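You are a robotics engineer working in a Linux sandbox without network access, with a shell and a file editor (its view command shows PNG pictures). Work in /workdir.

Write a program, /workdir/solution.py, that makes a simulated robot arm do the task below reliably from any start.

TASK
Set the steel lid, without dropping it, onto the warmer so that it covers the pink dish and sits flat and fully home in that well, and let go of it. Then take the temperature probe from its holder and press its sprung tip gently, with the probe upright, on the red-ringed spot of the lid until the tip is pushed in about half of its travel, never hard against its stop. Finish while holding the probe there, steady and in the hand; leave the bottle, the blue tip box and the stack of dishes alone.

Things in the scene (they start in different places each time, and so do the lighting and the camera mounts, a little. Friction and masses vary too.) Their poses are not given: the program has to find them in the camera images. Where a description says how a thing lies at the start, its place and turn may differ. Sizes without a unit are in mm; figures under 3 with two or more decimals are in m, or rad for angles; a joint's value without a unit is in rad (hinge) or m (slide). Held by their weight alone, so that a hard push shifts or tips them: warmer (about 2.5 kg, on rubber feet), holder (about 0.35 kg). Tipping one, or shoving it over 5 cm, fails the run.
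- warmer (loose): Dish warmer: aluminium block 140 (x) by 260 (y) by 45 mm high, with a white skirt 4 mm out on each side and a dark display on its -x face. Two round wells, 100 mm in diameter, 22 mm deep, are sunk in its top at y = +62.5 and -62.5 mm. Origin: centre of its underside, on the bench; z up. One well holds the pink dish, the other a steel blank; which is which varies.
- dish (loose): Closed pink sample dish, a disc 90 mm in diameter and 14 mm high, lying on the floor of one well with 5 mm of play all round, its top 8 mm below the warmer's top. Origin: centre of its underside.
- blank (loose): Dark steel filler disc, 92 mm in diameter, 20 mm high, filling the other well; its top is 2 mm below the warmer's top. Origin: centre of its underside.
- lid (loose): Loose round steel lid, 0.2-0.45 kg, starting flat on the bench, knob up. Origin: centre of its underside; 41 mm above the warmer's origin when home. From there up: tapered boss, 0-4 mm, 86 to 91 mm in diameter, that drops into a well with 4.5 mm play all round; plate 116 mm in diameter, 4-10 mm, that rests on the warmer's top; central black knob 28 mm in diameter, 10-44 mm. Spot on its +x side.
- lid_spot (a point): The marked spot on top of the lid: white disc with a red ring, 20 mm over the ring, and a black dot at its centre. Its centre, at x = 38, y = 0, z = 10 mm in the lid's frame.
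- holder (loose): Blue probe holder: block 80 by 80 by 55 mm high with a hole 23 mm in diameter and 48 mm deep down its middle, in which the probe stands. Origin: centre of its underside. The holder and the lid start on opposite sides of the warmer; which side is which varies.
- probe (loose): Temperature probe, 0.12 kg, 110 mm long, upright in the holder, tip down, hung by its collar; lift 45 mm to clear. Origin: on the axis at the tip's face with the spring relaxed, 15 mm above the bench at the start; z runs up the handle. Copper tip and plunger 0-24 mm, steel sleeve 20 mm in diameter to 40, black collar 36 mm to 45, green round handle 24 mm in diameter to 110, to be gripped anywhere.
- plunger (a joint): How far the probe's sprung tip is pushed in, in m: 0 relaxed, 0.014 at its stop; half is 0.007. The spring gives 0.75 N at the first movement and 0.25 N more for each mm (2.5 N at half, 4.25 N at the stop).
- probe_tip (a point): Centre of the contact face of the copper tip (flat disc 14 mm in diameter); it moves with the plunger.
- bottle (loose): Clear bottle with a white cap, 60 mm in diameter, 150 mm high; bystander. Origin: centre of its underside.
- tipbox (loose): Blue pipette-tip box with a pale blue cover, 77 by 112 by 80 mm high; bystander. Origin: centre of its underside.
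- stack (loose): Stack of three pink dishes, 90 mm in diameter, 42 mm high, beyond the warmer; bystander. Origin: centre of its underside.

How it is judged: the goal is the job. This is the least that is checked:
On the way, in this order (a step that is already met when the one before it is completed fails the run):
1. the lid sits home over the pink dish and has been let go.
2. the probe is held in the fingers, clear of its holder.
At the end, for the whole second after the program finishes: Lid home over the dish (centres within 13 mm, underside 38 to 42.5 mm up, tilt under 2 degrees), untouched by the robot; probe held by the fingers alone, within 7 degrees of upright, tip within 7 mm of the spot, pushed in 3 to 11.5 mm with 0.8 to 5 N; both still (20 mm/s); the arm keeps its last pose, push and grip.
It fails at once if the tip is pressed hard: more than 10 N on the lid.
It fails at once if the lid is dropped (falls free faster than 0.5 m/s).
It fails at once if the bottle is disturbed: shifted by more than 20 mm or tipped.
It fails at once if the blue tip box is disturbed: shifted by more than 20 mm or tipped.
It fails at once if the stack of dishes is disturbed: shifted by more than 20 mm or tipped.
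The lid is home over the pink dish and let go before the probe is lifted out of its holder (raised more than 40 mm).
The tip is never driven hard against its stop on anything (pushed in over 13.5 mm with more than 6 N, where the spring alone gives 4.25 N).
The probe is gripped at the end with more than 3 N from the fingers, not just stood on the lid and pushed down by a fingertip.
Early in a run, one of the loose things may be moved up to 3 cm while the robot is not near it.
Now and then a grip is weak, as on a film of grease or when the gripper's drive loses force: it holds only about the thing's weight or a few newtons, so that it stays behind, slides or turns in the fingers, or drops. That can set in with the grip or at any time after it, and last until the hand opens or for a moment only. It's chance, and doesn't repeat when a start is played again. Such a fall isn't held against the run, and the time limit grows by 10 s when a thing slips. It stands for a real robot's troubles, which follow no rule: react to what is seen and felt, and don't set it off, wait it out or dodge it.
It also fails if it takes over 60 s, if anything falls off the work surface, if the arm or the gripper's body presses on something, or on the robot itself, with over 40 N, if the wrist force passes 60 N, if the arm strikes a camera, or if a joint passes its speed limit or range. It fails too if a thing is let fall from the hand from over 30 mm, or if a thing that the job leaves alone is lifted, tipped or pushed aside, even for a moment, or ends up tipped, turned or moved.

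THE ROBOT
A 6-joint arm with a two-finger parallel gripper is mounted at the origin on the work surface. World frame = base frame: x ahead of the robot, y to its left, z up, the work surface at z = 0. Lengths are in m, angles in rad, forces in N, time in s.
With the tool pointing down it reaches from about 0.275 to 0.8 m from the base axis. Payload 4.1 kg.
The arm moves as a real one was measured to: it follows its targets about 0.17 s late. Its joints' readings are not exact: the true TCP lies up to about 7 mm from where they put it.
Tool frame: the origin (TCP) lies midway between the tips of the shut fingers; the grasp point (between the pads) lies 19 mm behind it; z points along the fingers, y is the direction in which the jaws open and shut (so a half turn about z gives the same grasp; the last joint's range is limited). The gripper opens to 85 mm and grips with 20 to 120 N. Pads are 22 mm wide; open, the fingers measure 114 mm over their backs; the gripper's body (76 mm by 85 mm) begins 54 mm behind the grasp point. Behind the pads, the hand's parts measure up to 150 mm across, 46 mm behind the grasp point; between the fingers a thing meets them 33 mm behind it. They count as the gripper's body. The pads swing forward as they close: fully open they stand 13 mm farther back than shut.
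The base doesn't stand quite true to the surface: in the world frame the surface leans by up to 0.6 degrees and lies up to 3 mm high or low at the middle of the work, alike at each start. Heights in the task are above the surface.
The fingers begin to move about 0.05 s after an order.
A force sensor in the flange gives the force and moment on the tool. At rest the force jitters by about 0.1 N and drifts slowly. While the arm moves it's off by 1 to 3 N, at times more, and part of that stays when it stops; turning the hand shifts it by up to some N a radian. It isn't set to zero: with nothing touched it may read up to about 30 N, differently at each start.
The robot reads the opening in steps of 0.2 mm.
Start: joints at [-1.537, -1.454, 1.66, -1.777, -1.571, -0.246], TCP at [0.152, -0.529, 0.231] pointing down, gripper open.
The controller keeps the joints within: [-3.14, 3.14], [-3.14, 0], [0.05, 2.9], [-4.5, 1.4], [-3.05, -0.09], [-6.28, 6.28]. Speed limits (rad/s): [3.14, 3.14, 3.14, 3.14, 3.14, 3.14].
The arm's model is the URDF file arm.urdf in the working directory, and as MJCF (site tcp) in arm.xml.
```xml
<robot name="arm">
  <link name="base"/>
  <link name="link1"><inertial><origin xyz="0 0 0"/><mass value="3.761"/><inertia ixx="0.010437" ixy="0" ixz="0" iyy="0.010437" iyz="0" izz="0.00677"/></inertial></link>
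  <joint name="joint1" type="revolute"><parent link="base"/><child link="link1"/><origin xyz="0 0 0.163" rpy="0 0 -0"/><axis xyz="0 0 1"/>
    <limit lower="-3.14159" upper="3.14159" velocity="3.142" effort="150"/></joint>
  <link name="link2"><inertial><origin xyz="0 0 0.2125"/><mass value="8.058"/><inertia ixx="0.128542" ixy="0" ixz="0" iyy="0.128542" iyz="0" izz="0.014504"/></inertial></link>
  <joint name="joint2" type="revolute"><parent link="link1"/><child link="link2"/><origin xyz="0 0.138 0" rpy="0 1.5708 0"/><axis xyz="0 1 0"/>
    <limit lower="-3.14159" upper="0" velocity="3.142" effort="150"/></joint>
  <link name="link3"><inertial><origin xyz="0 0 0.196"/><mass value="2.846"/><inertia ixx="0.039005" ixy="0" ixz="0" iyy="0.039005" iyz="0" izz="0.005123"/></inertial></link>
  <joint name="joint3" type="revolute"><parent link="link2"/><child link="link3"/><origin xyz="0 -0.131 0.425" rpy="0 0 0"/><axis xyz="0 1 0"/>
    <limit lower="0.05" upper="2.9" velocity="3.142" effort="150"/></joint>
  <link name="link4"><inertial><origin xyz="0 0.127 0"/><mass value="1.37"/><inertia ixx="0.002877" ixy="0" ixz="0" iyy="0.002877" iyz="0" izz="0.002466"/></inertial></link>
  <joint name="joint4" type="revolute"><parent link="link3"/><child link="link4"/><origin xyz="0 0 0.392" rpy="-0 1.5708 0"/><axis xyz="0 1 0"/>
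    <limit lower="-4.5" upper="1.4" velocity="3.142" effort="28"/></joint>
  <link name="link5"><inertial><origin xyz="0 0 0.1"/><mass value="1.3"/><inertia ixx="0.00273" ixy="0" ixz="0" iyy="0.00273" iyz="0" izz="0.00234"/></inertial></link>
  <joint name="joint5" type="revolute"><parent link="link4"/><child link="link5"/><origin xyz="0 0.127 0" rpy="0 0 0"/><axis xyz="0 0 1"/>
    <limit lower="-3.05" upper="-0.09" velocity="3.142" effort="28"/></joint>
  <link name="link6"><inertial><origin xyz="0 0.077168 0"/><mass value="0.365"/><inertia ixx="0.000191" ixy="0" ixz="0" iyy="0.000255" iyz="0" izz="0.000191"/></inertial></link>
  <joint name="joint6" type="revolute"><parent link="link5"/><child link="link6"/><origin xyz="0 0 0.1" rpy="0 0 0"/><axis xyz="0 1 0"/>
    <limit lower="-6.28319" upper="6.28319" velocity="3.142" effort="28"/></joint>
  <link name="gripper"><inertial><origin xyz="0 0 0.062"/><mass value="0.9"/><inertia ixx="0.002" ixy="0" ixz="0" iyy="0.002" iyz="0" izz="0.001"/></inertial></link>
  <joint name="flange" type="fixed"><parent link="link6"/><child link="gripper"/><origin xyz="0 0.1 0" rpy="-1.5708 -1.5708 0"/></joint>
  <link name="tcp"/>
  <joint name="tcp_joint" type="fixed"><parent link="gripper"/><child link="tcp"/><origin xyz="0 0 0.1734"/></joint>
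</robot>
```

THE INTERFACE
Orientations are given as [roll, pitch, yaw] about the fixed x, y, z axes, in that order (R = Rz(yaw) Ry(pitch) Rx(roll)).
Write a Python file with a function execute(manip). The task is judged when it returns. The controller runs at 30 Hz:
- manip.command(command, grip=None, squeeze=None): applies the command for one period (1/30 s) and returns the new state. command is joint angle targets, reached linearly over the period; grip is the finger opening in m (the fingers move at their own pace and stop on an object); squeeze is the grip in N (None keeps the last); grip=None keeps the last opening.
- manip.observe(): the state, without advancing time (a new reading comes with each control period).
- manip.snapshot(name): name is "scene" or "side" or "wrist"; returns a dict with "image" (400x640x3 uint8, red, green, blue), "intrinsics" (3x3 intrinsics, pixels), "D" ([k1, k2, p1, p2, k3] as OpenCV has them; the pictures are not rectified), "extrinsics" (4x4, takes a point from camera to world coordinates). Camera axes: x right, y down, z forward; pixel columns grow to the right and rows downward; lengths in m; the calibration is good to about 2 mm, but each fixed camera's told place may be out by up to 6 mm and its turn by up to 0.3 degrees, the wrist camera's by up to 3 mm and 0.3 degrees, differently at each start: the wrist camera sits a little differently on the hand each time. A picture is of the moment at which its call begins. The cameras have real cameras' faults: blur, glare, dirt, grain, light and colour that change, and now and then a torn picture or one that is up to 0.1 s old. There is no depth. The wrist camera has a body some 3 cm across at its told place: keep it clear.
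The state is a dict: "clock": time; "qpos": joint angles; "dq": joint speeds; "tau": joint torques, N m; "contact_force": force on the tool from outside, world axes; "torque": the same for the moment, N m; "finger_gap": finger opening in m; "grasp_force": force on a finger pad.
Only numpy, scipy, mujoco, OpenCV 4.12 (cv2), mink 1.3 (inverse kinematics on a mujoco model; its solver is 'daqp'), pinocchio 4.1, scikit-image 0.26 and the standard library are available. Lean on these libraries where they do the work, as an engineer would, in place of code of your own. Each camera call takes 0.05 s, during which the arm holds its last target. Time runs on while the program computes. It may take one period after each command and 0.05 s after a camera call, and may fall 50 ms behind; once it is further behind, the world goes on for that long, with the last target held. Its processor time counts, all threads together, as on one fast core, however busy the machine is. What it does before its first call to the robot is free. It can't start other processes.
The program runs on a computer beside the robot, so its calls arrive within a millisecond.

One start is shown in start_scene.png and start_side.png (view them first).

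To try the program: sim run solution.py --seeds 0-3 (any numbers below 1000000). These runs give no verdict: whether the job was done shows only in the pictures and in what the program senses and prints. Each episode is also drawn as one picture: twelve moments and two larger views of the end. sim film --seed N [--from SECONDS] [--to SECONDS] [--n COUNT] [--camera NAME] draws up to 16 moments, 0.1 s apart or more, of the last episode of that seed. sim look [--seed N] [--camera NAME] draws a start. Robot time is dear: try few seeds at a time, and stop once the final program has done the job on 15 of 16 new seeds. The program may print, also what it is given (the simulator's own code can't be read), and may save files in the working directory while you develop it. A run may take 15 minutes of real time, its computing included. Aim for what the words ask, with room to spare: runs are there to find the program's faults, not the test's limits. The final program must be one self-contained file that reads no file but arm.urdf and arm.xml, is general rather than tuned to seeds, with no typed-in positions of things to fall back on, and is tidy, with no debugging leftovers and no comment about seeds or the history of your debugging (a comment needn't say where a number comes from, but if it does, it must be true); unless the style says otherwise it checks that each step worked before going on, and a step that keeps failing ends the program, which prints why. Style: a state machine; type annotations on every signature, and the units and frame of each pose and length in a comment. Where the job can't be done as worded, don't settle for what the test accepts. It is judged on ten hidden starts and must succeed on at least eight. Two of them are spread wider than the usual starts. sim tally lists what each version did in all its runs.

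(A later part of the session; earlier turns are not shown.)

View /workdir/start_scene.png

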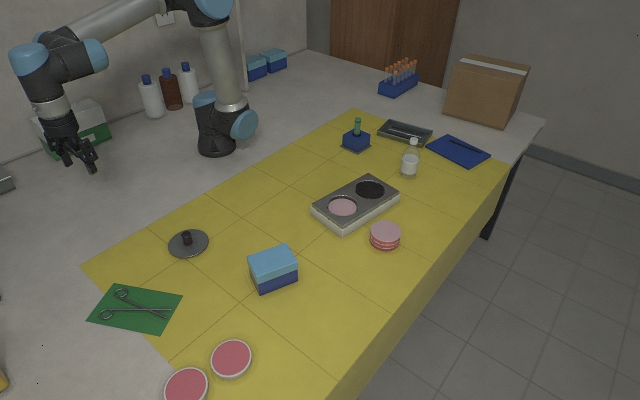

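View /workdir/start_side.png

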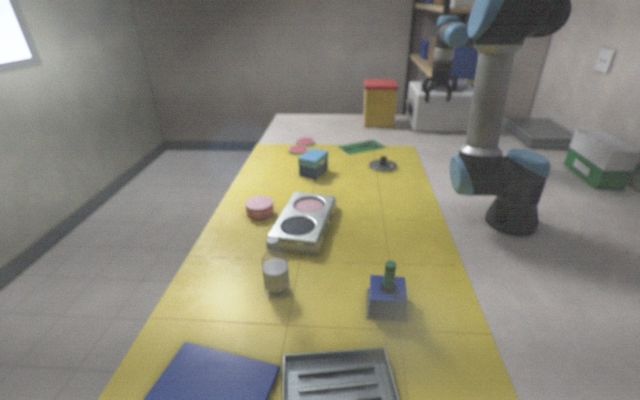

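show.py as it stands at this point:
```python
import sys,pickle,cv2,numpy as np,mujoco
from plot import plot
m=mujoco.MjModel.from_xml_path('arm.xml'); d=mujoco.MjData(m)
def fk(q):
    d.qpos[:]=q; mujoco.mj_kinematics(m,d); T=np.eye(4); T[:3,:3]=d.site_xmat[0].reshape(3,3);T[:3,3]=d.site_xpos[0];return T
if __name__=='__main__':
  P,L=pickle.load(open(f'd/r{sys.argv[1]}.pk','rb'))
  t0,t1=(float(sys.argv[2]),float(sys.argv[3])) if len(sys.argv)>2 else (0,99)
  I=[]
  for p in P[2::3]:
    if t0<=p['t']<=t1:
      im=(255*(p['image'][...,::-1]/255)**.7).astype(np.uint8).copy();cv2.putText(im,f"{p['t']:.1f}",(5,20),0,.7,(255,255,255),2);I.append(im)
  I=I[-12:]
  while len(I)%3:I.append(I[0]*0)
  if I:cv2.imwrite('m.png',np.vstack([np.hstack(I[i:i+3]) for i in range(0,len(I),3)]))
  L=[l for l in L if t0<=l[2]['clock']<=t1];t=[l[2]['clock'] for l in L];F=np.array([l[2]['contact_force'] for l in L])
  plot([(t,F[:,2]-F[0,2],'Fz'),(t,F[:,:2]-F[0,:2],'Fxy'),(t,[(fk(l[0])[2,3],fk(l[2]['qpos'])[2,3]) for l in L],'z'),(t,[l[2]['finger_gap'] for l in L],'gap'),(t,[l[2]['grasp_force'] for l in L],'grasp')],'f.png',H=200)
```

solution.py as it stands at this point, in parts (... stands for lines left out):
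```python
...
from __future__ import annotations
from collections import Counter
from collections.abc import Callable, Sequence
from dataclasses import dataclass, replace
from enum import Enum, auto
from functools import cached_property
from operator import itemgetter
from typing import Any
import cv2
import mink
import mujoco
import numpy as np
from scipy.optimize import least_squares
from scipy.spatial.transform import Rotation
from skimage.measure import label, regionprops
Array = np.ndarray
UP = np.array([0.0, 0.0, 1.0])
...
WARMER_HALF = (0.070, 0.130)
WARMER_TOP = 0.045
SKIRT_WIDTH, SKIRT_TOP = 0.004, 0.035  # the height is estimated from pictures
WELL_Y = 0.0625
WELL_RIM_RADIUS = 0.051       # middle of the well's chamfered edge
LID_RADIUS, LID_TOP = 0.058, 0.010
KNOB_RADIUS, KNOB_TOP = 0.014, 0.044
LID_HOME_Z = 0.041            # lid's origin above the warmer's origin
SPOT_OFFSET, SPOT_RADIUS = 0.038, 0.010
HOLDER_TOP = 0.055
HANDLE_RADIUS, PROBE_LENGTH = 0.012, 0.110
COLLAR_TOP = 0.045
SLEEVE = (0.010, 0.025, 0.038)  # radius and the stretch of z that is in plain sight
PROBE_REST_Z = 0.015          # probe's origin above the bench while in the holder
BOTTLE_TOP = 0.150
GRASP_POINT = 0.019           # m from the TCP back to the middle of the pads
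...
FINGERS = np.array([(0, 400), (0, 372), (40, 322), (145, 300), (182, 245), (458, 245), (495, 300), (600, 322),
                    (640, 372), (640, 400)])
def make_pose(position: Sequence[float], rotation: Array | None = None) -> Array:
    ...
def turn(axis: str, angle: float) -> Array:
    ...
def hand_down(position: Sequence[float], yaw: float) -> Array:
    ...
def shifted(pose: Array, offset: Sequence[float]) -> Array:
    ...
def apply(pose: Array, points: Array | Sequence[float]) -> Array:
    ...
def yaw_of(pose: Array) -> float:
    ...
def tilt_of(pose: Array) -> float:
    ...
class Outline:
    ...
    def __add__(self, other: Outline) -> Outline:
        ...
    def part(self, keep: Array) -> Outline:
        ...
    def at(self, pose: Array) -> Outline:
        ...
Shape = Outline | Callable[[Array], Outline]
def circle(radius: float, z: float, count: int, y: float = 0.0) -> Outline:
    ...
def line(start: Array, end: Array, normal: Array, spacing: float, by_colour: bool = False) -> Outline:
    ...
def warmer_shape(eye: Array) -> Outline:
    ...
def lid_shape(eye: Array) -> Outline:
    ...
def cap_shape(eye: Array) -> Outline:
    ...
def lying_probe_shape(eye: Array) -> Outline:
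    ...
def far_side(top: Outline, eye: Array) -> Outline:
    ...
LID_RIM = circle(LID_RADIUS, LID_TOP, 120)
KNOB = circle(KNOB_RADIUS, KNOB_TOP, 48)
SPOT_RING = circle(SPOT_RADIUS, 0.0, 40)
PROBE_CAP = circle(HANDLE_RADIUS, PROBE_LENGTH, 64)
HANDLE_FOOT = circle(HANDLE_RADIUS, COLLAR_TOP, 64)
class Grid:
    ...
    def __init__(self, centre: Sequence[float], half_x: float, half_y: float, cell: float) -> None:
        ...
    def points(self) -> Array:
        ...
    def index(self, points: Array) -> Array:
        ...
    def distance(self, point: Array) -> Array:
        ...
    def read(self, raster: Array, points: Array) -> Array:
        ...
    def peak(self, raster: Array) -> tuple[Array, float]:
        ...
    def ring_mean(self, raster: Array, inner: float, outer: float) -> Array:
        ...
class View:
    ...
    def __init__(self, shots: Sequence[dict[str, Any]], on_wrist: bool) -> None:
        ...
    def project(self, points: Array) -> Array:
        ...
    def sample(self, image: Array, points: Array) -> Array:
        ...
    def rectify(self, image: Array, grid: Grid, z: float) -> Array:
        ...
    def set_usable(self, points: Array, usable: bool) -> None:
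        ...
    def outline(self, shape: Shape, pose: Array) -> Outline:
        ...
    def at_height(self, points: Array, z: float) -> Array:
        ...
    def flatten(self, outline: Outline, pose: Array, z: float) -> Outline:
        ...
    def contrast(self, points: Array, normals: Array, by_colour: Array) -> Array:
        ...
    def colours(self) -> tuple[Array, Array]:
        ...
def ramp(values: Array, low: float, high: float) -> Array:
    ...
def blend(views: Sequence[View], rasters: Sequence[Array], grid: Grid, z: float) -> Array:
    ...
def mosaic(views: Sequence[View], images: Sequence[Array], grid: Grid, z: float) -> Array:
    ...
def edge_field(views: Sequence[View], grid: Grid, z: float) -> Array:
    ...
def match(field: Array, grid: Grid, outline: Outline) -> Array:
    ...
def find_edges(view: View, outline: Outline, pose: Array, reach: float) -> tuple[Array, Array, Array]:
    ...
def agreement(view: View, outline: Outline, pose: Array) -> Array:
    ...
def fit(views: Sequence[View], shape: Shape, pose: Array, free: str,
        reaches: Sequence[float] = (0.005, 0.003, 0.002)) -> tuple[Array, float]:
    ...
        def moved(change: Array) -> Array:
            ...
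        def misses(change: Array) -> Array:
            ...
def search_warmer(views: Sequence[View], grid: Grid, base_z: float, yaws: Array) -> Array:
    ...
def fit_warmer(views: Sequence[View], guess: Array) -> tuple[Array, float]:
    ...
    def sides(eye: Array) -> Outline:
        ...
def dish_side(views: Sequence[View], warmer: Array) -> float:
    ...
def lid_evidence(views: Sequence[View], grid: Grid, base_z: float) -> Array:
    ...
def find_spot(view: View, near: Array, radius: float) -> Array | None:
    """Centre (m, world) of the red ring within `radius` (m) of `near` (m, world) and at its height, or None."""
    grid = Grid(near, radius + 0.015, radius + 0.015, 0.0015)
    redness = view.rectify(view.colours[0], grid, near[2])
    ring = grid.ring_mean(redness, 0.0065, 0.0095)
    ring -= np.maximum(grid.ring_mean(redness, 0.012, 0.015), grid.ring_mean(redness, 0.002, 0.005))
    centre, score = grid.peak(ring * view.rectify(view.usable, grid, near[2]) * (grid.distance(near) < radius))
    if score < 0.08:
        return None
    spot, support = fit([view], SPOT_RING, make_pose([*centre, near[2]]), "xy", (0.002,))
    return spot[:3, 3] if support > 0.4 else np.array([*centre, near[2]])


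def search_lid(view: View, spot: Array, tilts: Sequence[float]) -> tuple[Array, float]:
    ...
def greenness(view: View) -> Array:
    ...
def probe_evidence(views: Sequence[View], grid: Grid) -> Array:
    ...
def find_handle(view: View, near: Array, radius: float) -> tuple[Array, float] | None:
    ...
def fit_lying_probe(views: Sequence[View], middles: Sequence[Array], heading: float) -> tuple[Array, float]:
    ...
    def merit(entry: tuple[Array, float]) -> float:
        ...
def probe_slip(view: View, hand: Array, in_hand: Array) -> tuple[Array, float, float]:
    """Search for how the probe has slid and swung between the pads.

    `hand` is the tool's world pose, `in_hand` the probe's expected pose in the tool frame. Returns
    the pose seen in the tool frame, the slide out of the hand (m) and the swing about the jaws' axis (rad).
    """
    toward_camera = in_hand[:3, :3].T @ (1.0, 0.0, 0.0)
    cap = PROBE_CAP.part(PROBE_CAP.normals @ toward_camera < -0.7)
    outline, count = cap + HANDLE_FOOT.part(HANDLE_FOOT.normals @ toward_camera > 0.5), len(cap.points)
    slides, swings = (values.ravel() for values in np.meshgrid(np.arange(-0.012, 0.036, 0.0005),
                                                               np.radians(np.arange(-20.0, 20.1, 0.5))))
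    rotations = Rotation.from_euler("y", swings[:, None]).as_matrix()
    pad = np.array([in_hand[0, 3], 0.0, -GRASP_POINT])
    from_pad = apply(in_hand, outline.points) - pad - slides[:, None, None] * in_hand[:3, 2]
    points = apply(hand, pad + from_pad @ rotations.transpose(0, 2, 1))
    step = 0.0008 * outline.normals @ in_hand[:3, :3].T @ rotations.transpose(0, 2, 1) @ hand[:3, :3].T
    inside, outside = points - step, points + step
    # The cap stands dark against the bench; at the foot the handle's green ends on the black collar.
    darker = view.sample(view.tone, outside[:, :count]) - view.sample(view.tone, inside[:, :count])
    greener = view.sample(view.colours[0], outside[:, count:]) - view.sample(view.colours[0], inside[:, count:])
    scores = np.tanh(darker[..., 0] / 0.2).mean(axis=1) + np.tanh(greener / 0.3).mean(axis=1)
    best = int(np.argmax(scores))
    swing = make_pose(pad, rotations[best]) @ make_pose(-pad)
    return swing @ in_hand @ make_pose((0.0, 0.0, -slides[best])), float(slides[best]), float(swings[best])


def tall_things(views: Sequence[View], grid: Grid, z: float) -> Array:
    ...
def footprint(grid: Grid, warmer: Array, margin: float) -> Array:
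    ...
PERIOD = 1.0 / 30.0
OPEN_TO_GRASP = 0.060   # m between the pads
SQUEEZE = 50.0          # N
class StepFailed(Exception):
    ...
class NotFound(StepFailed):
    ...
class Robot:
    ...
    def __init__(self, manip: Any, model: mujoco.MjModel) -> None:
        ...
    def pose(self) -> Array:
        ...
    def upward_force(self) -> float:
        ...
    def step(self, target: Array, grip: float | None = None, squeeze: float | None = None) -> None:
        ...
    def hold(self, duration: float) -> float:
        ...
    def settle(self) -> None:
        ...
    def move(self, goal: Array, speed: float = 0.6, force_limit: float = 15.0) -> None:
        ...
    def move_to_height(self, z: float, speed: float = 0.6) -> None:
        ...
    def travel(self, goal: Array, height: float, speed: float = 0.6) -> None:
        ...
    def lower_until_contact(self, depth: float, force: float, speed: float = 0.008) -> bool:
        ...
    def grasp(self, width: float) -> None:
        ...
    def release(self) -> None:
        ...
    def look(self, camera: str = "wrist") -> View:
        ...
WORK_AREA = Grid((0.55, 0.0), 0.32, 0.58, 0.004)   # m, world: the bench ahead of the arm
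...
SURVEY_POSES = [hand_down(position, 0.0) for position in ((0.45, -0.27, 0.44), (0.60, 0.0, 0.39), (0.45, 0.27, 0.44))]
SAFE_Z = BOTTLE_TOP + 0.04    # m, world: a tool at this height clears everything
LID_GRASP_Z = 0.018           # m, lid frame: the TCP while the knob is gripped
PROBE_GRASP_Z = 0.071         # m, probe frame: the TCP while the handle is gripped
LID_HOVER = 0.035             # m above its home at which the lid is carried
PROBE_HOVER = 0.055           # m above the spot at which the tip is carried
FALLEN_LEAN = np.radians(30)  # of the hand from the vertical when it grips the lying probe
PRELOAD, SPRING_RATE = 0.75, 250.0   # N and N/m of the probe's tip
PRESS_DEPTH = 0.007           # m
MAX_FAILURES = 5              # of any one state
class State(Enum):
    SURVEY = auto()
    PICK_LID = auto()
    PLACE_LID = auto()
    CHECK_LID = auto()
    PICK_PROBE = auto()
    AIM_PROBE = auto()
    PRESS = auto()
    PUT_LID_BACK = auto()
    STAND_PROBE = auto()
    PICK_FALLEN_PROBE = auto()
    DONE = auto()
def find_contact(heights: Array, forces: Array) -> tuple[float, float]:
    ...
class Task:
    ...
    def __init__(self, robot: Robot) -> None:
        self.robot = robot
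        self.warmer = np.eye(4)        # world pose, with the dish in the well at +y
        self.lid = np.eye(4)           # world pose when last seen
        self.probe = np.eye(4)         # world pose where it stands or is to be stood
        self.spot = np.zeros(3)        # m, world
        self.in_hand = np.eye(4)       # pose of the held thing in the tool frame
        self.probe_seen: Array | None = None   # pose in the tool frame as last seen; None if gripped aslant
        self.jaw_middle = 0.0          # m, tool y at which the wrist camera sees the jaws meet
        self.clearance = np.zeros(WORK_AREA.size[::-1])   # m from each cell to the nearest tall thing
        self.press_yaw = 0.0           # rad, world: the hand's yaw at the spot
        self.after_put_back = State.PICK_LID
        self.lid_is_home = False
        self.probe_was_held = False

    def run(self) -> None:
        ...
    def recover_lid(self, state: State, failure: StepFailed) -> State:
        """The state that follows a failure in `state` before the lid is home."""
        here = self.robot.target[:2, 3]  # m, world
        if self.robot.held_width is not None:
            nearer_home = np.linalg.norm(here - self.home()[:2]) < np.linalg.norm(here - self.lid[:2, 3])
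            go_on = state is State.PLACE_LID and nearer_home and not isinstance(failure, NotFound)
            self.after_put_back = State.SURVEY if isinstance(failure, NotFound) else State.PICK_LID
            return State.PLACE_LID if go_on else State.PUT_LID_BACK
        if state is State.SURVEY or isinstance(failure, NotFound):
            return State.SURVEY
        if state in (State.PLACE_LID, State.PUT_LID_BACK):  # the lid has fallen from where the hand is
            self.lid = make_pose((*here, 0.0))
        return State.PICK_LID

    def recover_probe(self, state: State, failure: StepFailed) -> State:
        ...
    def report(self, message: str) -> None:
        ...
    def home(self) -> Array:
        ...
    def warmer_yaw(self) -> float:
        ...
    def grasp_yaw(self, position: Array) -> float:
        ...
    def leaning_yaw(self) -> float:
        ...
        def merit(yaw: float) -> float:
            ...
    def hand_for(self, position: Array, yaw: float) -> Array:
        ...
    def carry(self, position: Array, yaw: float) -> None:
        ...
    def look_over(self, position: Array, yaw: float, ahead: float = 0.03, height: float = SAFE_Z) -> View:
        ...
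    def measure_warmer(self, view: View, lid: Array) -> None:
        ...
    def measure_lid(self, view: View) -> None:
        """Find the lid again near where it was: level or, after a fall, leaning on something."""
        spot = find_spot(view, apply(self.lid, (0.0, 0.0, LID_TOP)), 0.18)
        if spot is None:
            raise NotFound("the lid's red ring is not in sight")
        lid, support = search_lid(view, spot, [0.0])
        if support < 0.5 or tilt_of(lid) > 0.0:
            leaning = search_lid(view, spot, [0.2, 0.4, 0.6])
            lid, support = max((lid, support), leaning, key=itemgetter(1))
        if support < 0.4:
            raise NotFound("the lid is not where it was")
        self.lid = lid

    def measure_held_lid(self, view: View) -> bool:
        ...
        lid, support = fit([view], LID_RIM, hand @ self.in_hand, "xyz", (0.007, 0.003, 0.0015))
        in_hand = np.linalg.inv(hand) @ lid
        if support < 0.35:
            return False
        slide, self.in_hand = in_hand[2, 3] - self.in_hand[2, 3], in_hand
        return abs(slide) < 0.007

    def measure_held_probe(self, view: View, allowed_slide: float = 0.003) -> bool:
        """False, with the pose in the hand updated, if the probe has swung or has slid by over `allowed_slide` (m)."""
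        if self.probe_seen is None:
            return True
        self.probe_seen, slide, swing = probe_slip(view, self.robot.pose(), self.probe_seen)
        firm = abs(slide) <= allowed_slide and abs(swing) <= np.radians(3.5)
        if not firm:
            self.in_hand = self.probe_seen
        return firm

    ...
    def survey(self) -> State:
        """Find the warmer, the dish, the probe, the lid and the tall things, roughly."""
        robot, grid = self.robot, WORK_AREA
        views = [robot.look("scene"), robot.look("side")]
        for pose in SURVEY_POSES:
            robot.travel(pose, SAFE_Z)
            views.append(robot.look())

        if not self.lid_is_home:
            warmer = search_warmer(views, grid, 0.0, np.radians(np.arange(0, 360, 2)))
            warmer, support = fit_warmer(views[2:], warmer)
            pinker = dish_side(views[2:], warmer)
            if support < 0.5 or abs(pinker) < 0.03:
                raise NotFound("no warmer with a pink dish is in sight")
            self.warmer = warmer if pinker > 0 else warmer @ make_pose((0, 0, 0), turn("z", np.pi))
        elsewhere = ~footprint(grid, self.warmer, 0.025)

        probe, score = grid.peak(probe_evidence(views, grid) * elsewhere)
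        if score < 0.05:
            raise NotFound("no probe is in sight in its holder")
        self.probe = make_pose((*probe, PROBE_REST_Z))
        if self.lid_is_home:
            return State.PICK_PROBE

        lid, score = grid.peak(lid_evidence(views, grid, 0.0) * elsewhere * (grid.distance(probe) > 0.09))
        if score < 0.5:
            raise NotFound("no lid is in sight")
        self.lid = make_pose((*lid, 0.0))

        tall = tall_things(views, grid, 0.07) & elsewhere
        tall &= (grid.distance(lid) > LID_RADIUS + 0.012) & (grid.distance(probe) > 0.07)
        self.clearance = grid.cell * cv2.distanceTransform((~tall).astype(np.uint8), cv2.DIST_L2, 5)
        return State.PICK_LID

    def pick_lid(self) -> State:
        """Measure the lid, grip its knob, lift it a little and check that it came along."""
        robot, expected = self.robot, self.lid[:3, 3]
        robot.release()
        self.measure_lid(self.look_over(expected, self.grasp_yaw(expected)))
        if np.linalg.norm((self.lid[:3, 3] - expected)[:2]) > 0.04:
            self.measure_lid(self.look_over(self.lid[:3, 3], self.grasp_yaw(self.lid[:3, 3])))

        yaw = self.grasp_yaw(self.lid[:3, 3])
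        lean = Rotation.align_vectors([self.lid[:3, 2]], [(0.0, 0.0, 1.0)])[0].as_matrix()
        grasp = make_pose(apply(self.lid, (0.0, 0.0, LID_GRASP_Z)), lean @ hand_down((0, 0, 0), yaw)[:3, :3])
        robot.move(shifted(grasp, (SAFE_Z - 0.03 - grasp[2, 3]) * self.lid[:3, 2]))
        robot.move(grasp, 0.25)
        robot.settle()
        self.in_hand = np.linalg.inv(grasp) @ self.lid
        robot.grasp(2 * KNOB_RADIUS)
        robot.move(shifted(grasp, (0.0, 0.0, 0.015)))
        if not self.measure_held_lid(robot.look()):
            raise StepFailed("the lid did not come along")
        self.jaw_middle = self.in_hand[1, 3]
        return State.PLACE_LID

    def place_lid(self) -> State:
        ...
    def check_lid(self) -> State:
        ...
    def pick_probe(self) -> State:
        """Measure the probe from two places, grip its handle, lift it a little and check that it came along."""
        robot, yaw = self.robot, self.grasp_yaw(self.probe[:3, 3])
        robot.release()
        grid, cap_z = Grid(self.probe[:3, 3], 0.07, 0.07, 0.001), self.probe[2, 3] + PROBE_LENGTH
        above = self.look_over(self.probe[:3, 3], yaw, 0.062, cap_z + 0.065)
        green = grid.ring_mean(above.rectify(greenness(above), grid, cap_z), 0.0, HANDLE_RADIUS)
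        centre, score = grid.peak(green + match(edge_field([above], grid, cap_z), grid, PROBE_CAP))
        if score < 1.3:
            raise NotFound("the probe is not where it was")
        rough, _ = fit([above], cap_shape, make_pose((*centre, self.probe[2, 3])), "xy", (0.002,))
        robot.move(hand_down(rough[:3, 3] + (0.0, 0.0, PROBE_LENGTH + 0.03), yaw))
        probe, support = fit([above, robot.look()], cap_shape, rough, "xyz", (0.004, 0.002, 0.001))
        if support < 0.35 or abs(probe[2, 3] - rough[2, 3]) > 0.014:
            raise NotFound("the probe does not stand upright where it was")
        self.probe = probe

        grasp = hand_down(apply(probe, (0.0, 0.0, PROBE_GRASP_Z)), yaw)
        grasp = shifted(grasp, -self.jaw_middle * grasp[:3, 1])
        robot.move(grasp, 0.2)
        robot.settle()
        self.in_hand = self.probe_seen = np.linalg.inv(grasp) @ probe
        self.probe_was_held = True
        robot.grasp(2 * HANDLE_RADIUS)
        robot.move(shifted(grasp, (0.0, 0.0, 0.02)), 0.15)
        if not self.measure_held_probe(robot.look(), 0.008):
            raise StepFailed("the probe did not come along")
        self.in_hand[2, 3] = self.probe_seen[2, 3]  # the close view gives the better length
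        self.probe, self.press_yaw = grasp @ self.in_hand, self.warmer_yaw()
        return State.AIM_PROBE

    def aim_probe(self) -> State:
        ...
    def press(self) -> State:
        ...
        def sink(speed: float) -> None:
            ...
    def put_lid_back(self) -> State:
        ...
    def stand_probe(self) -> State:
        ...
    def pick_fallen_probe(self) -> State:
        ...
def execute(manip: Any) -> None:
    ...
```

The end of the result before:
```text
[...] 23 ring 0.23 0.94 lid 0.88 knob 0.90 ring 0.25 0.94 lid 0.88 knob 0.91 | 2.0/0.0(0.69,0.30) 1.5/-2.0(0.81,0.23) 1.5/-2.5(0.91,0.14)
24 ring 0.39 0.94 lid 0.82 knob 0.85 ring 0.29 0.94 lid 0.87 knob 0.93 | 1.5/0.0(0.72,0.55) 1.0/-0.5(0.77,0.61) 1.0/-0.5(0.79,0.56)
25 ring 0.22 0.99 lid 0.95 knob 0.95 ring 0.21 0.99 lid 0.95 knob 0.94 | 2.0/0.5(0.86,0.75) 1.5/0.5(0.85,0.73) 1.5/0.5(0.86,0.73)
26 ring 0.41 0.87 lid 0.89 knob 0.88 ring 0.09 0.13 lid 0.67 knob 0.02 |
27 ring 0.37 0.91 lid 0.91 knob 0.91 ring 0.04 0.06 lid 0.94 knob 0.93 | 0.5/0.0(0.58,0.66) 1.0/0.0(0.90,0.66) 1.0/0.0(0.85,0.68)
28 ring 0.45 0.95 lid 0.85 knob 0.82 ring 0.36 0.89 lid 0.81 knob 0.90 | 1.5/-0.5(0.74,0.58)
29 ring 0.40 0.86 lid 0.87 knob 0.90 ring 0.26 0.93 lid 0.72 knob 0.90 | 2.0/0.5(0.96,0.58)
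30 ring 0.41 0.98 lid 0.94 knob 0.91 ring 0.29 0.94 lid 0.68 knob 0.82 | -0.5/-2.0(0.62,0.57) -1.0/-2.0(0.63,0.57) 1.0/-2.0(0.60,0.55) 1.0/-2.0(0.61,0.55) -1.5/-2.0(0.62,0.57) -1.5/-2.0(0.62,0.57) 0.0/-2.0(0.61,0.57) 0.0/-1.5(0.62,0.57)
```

```bash
cd /workdir; python3 - <<'E'
from solution import *
import pickle
O=[]
for r in (7,14,13,23,2,6):
  P,L=pickle.load(open(f'd/r{r}.pk','rb'));P=[p for p in P if p['name']=='wrist']
  if r==6:P=P[:30]
  v=View(P[-3:],True);a=(v.tone*255).astype(np.uint8)[190:390,260:390,::-1];b=cv2.cvtColor(np.clip(128+v.colours[0]*200,0,255).astype(np.uint8)[190:390,260:390],cv2.COLOR_GRAY2BGR)
  O.append(cv2.resize(np.vstack([a,b]),None,fx=2.4,fy=2.4))
cv2.imwrite('m.png',np.hstack(O))
E
```

View /workdir/m.png

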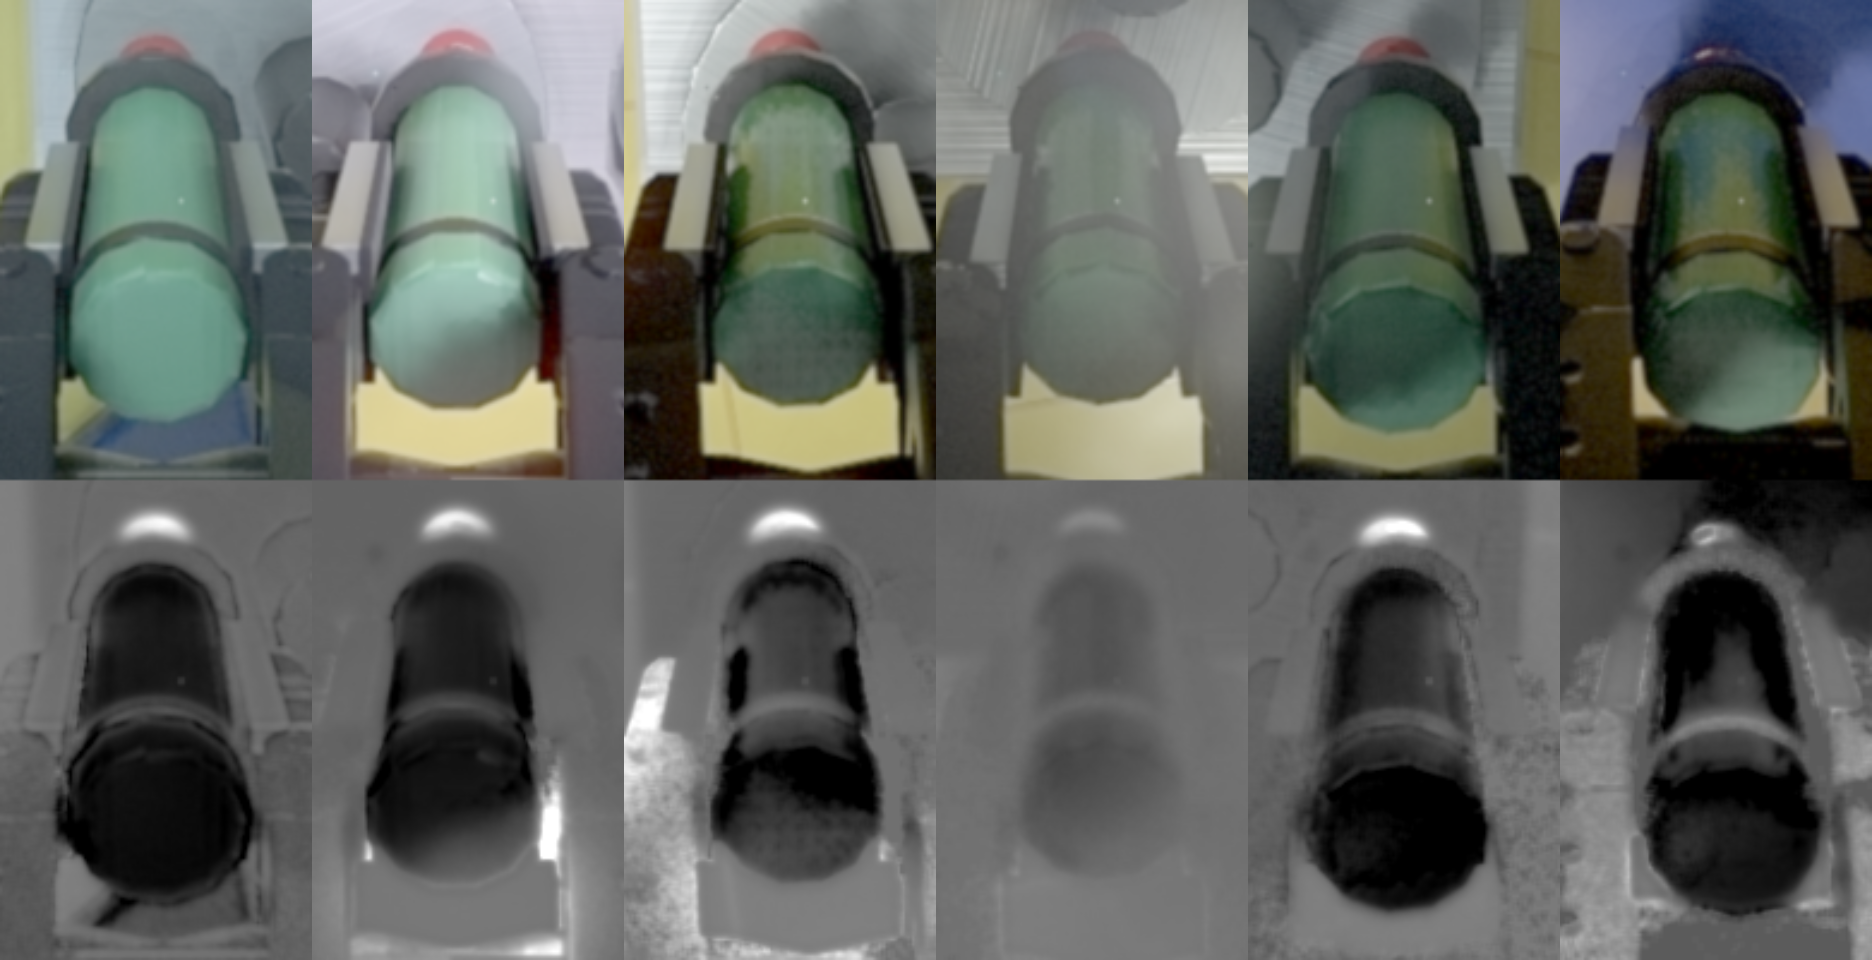

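```bash
cd /workdir; python3 - <<'E'
s=open('solution.py').read()
def rep(a,b):
    global s
    assert a in s,a
    s=s.replace(a,b)
a=s.index('    # The cap stands dark');b=s.index('    best = int(np.argmax(scores))\n    swing')
s=s[:a]+'''    # The cap may stand against anything; at the foot the lighter, green handle ends on the black collar.
    lighter = view.sample(view.tone, inside) - view.sample(view.tone, outside)
    not_green = np.minimum(view.colours[0], -0.05)
    greener = view.sample(not_green, outside[:, count:]) - view.sample(not_green, inside[:, count:])
    at_cap = np.tanh(np.linalg.norm(lighter[:, :count], axis=2) / 0.2).mean(axis=1)
    at_foot = (np.tanh(lighter[:, count:, 1] / 0.1) + np.tanh(greener / 0.2)).mean(axis=1) / 2
    scores = at_cap + at_foot - np.minimum(np.abs(swings), 0.15)  # a swing has to show clearly
'''+s[b:]
rep('''    if score < 0.08:
        return None
''','')
rep("    return spot[:3, 3] if support > 0.4 else np.array([*centre, near[2]])","    return spot[:3, 3] if score > 0.1 and support > 0.45 else None")
rep('''        if support < 0.4:
            raise NotFound("the lid is not where it was")
''','''        knob = agreement(view, far_side(KNOB, apply(np.linalg.inv(lid), view.eye)), lid)
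        if support < 0.4 or knob.sum() <= 0.4 * len(knob):
            raise NotFound("the lid is not where it was")
''')
rep('''        self.measure_lid(self.look_over(expected, self.grasp_yaw(expected)))
        if np.linalg.norm((self.lid[:3, 3] - expected)[:2]) > 0.04:
''','''        height = 0.32 if self.lid_fell else SAFE_Z  # a fallen lid may have slid some way
        self.measure_lid(self.look_over(expected, self.grasp_yaw(expected), 0.0 if self.lid_fell else 0.03, height))
        if self.lid_fell or np.linalg.norm((self.lid[:3, 3] - expected)[:2]) > 0.04:
''')
rep('''
        yaw = self.grasp_yaw(self.lid[:3, 3])
        lean =''','''        self.lid_fell = False

        yaw = self.grasp_yaw(self.lid[:3, 3])
        lean =''')
rep("            self.lid = make_pose((*here, 0.0))\n","            self.lid, self.lid_fell = make_pose((*here, 0.0)), True\n")
rep("        self.lid_is_home = False\n","        self.lid_fell = False\n        self.lid_is_home = False\n")
rep("        self.lid = make_pose((*lid, 0.0))\n","        self.lid, self.lid_fell = make_pose((*lid, 0.0)), False\n")
rep("apply(self.lid, (0.0, 0.0, LID_TOP)), 0.18)","apply(self.lid, (0.0, 0.0, LID_TOP)), 0.22)")
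open('solution.py','w').write(s)
E
python3 - <<'E'
from solution import *
from show import fk
import pickle
for r in range(1,31):
  P,L=pickle.load(open(f'd/r{r}.pk','rb'));t=np.array([l[2]['clock'] for l in L]);o=[]
  for i in range(15,len(P),3):
    p=P[i+2];gap=L[max(np.searchsorted(t,p['t'])-1,0)][2]['finger_gap'];H=fk(p['q'])
    if p['name']!='wrist' or H[2,2]>-.99:continue
    if .02<gap<.0245:
      v=View(P[i:i+3],True);_,sl,sw=probe_slip(v,H,make_pose((0,0,.066),turn('x',np.pi)));o.append('%.1f/%.1f'%(sl*1e3,np.degrees(sw)))
  print(r,*o)
E
```

```text
1 -4.0/-1.5 -4.0/-1.5 -4.0/-1.5
2 -9.5/2.0 -9.5/2.0 -9.5/2.0
3
4 0.0/-0.5 -0.5/-0.5 0.0/-0.5
5 -2.0/-1.0 -2.5/-1.0 -2.5/-1.0
6 -3.5/-1.5 -3.0/1.0 0.5/-1.0 0.5/-1.0
7 -1.0/-0.5 -1.0/-0.5 -1.0/-0.5
8 -8.5/4.0 -8.5/4.0 -8.5/4.0
9 -7.5/3.0 -7.5/3.5 -7.5/3.0
10 1.5/-0.5 1.0/-0.5 1.5/-0.5
11 -1.0/-2.0 -1.0/-2.0 -1.0/-2.0
12 1.0/-2.5 5.0/-2.5 0.5/-3.0 1.0/-1.5 1.0/-2.0
13 1.0/-2.5 1.0/-2.5 1.0/-2.5
14 -8.0/4.0 -8.0/4.0 -8.5/3.0
15 1.0/-1.5 1.0/-2.0 1.0/-2.5
16 1.0/-1.0 1.0/-1.0 1.0/-1.0
17 1.0/-0.5
18 1.0/-2.5
19 -12.0/-2.0 0.5/-1.5 0.5/-2.0 0.5/-2.0
20 -8.5/2.5 -8.0/4.0 -8.5/3.0
21 1.0/-1.0 1.0/-1.0 3.0/-1.0 2.0/-1.0 2.0/-1.0 1.5/-1.0
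22 -6.5/5.0 -6.5/5.0 8.5/-1.0 -6.5/5.0 -6.5/5.0 -6.5/5.0
23 1.5/-1.5 1.5/-1.5 2.0/-2.0
24 -8.0/4.5 1.0/-1.5 1.0/-1.0
25 1.5/-0.5 1.5/-0.5 1.0/-0.5
26
27 -6.5/4.0 0.5/-1.0 0.5/-1.0
28 1.0/-2.0
29 2.0/-0.5
30 -3.5/-2.0 -3.5/-2.0 -3.5/0.0 -3.5/0.0 -4.0/-1.5 -4.0/-1.5 -4.0/-1.0 -4.0/-1.0
```

```bash
cd /workdir; python3 - <<'E'
s=open('solution.py').read()
a=s.index('    # The cap may stand');b=s.index('    scores = at_cap')
s=s[:a]+'''    # The green ends at the handle's foot and at its cap; a cap in shade still stands dark against the bench.
    not_green = np.minimum(view.colours[0], -0.05)
    greener = view.sample(not_green, outside) - view.sample(not_green, inside)
    darker = (view.sample(view.tone, outside[:, :count]) - view.sample(view.tone, inside[:, :count]))[..., 0]
    at_cap = np.tanh(np.maximum(darker, greener[:, :count]) / 0.25).mean(axis=1)
    at_foot = np.tanh(greener[:, count:] / 0.25).mean(axis=1)
'''+s[b:]
s=s.replace('''view: View, allowed_slide: float = 0.003) -> bool:
        """False, with the pose in the hand updated, if the probe has swung or has slid by over `allowed_slide` (m)."""''','''view: View, slide_limit: float = 0.003, swing_limit: float = 0.06) -> bool:
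        """False, with the pose in the hand updated, if the probe has slid (m) or swung (rad) past a limit."""''')
s=s.replace("abs(slide) <= allowed_slide and abs(swing) <= np.radians(3.5)","abs(slide) <= slide_limit and abs(swing) <= swing_limit").replace("robot.look(), 0.008)","robot.look(), 0.009, 0.1)")
open('solution.py','w').write(s)
E
cat > t11.py <<'E'
from solution import *
from show import fk
import pickle,sys
for r in range(int(sys.argv[1]),int(sys.argv[2])):
  P,L=pickle.load(open(f'd/r{r}.pk','rb'));t=np.array([l[2]['clock'] for l in L]);o=[]
  for i in range(15,len(P),3):
    p=P[i+2];gap=L[max(np.searchsorted(t,p['t'])-1,0)][2]['finger_gap'];H=fk(p['q'])
    if p['name']!='wrist' or H[2,2]>-.99:continue
    if .02<gap<.0245:
      v=View(P[i:i+3],True);_,sl,sw=probe_slip(v,H,make_pose((0,0,.066),turn('x',np.pi)));o.append('%.1f/%.1f'%(sl*1e3,np.degrees(sw)))
  print(r,*o)
E
python3 t11.py 1 31
```

```text
1 -3.5/-0.5 -3.5/0.0 -3.5/-0.5
2 -2.5/-0.5 -2.5/-0.5 -3.0/-0.5
3
4 0.5/0.5 0.5/0.5 0.5/0.5
5 -1.5/0.0 -1.5/-0.5 -1.5/-0.5
6 -3.5/-0.5 1.0/0.0 1.5/-0.5 1.5/-0.5
7 -0.5/0.5 -6.0/5.0 0.5/0.0
8 1.0/0.0 0.5/0.0 0.5/0.0
9 0.0/0.0 0.0/0.0 0.0/0.0
10 2.5/0.0 2.5/0.0 2.5/0.0
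11 -1.0/-1.5 -0.5/-1.5 0.0/-1.0
12 2.0/0.0 5.5/-1.0 1.5/0.0 2.0/-0.5 2.0/-0.5
13 2.0/-2.0 1.5/-2.0 2.5/0.5
14 2.0/0.0 1.5/-0.5 1.5/-0.5
15 2.0/-0.5 1.5/-0.5 1.5/-0.5
16 1.5/0.0 1.5/0.0 2.0/0.0
17 2.5/0.0
18 2.0/-2.0
19 19.5/0.0 1.5/-0.5 1.0/-0.5 1.0/-0.5
20 2.0/0.0 1.5/0.0 1.5/0.0
21 1.0/0.0 1.5/0.0 4.0/0.0 2.5/0.0 2.5/0.0 2.5/0.0
22 2.5/0.0 2.5/-0.5 9.0/0.0 3.0/0.0 3.0/-0.5 3.0/-0.5
23 2.0/0.0 2.0/-1.0 2.0/-1.0
24 1.5/0.0 1.5/-0.5 1.5/-0.5
25 2.0/0.5 2.0/0.5 2.0/0.5
26
27 1.0/0.0 1.5/0.0 1.5/0.0
28 2.0/-0.5
29 2.0/0.5
30 -0.5/-2.0 -0.5/-2.0 1.5/-1.5 1.5/-1.5 -1.0/-1.5 -1.0/-1.5 0.0/-1.5 0.0/-1.5
```

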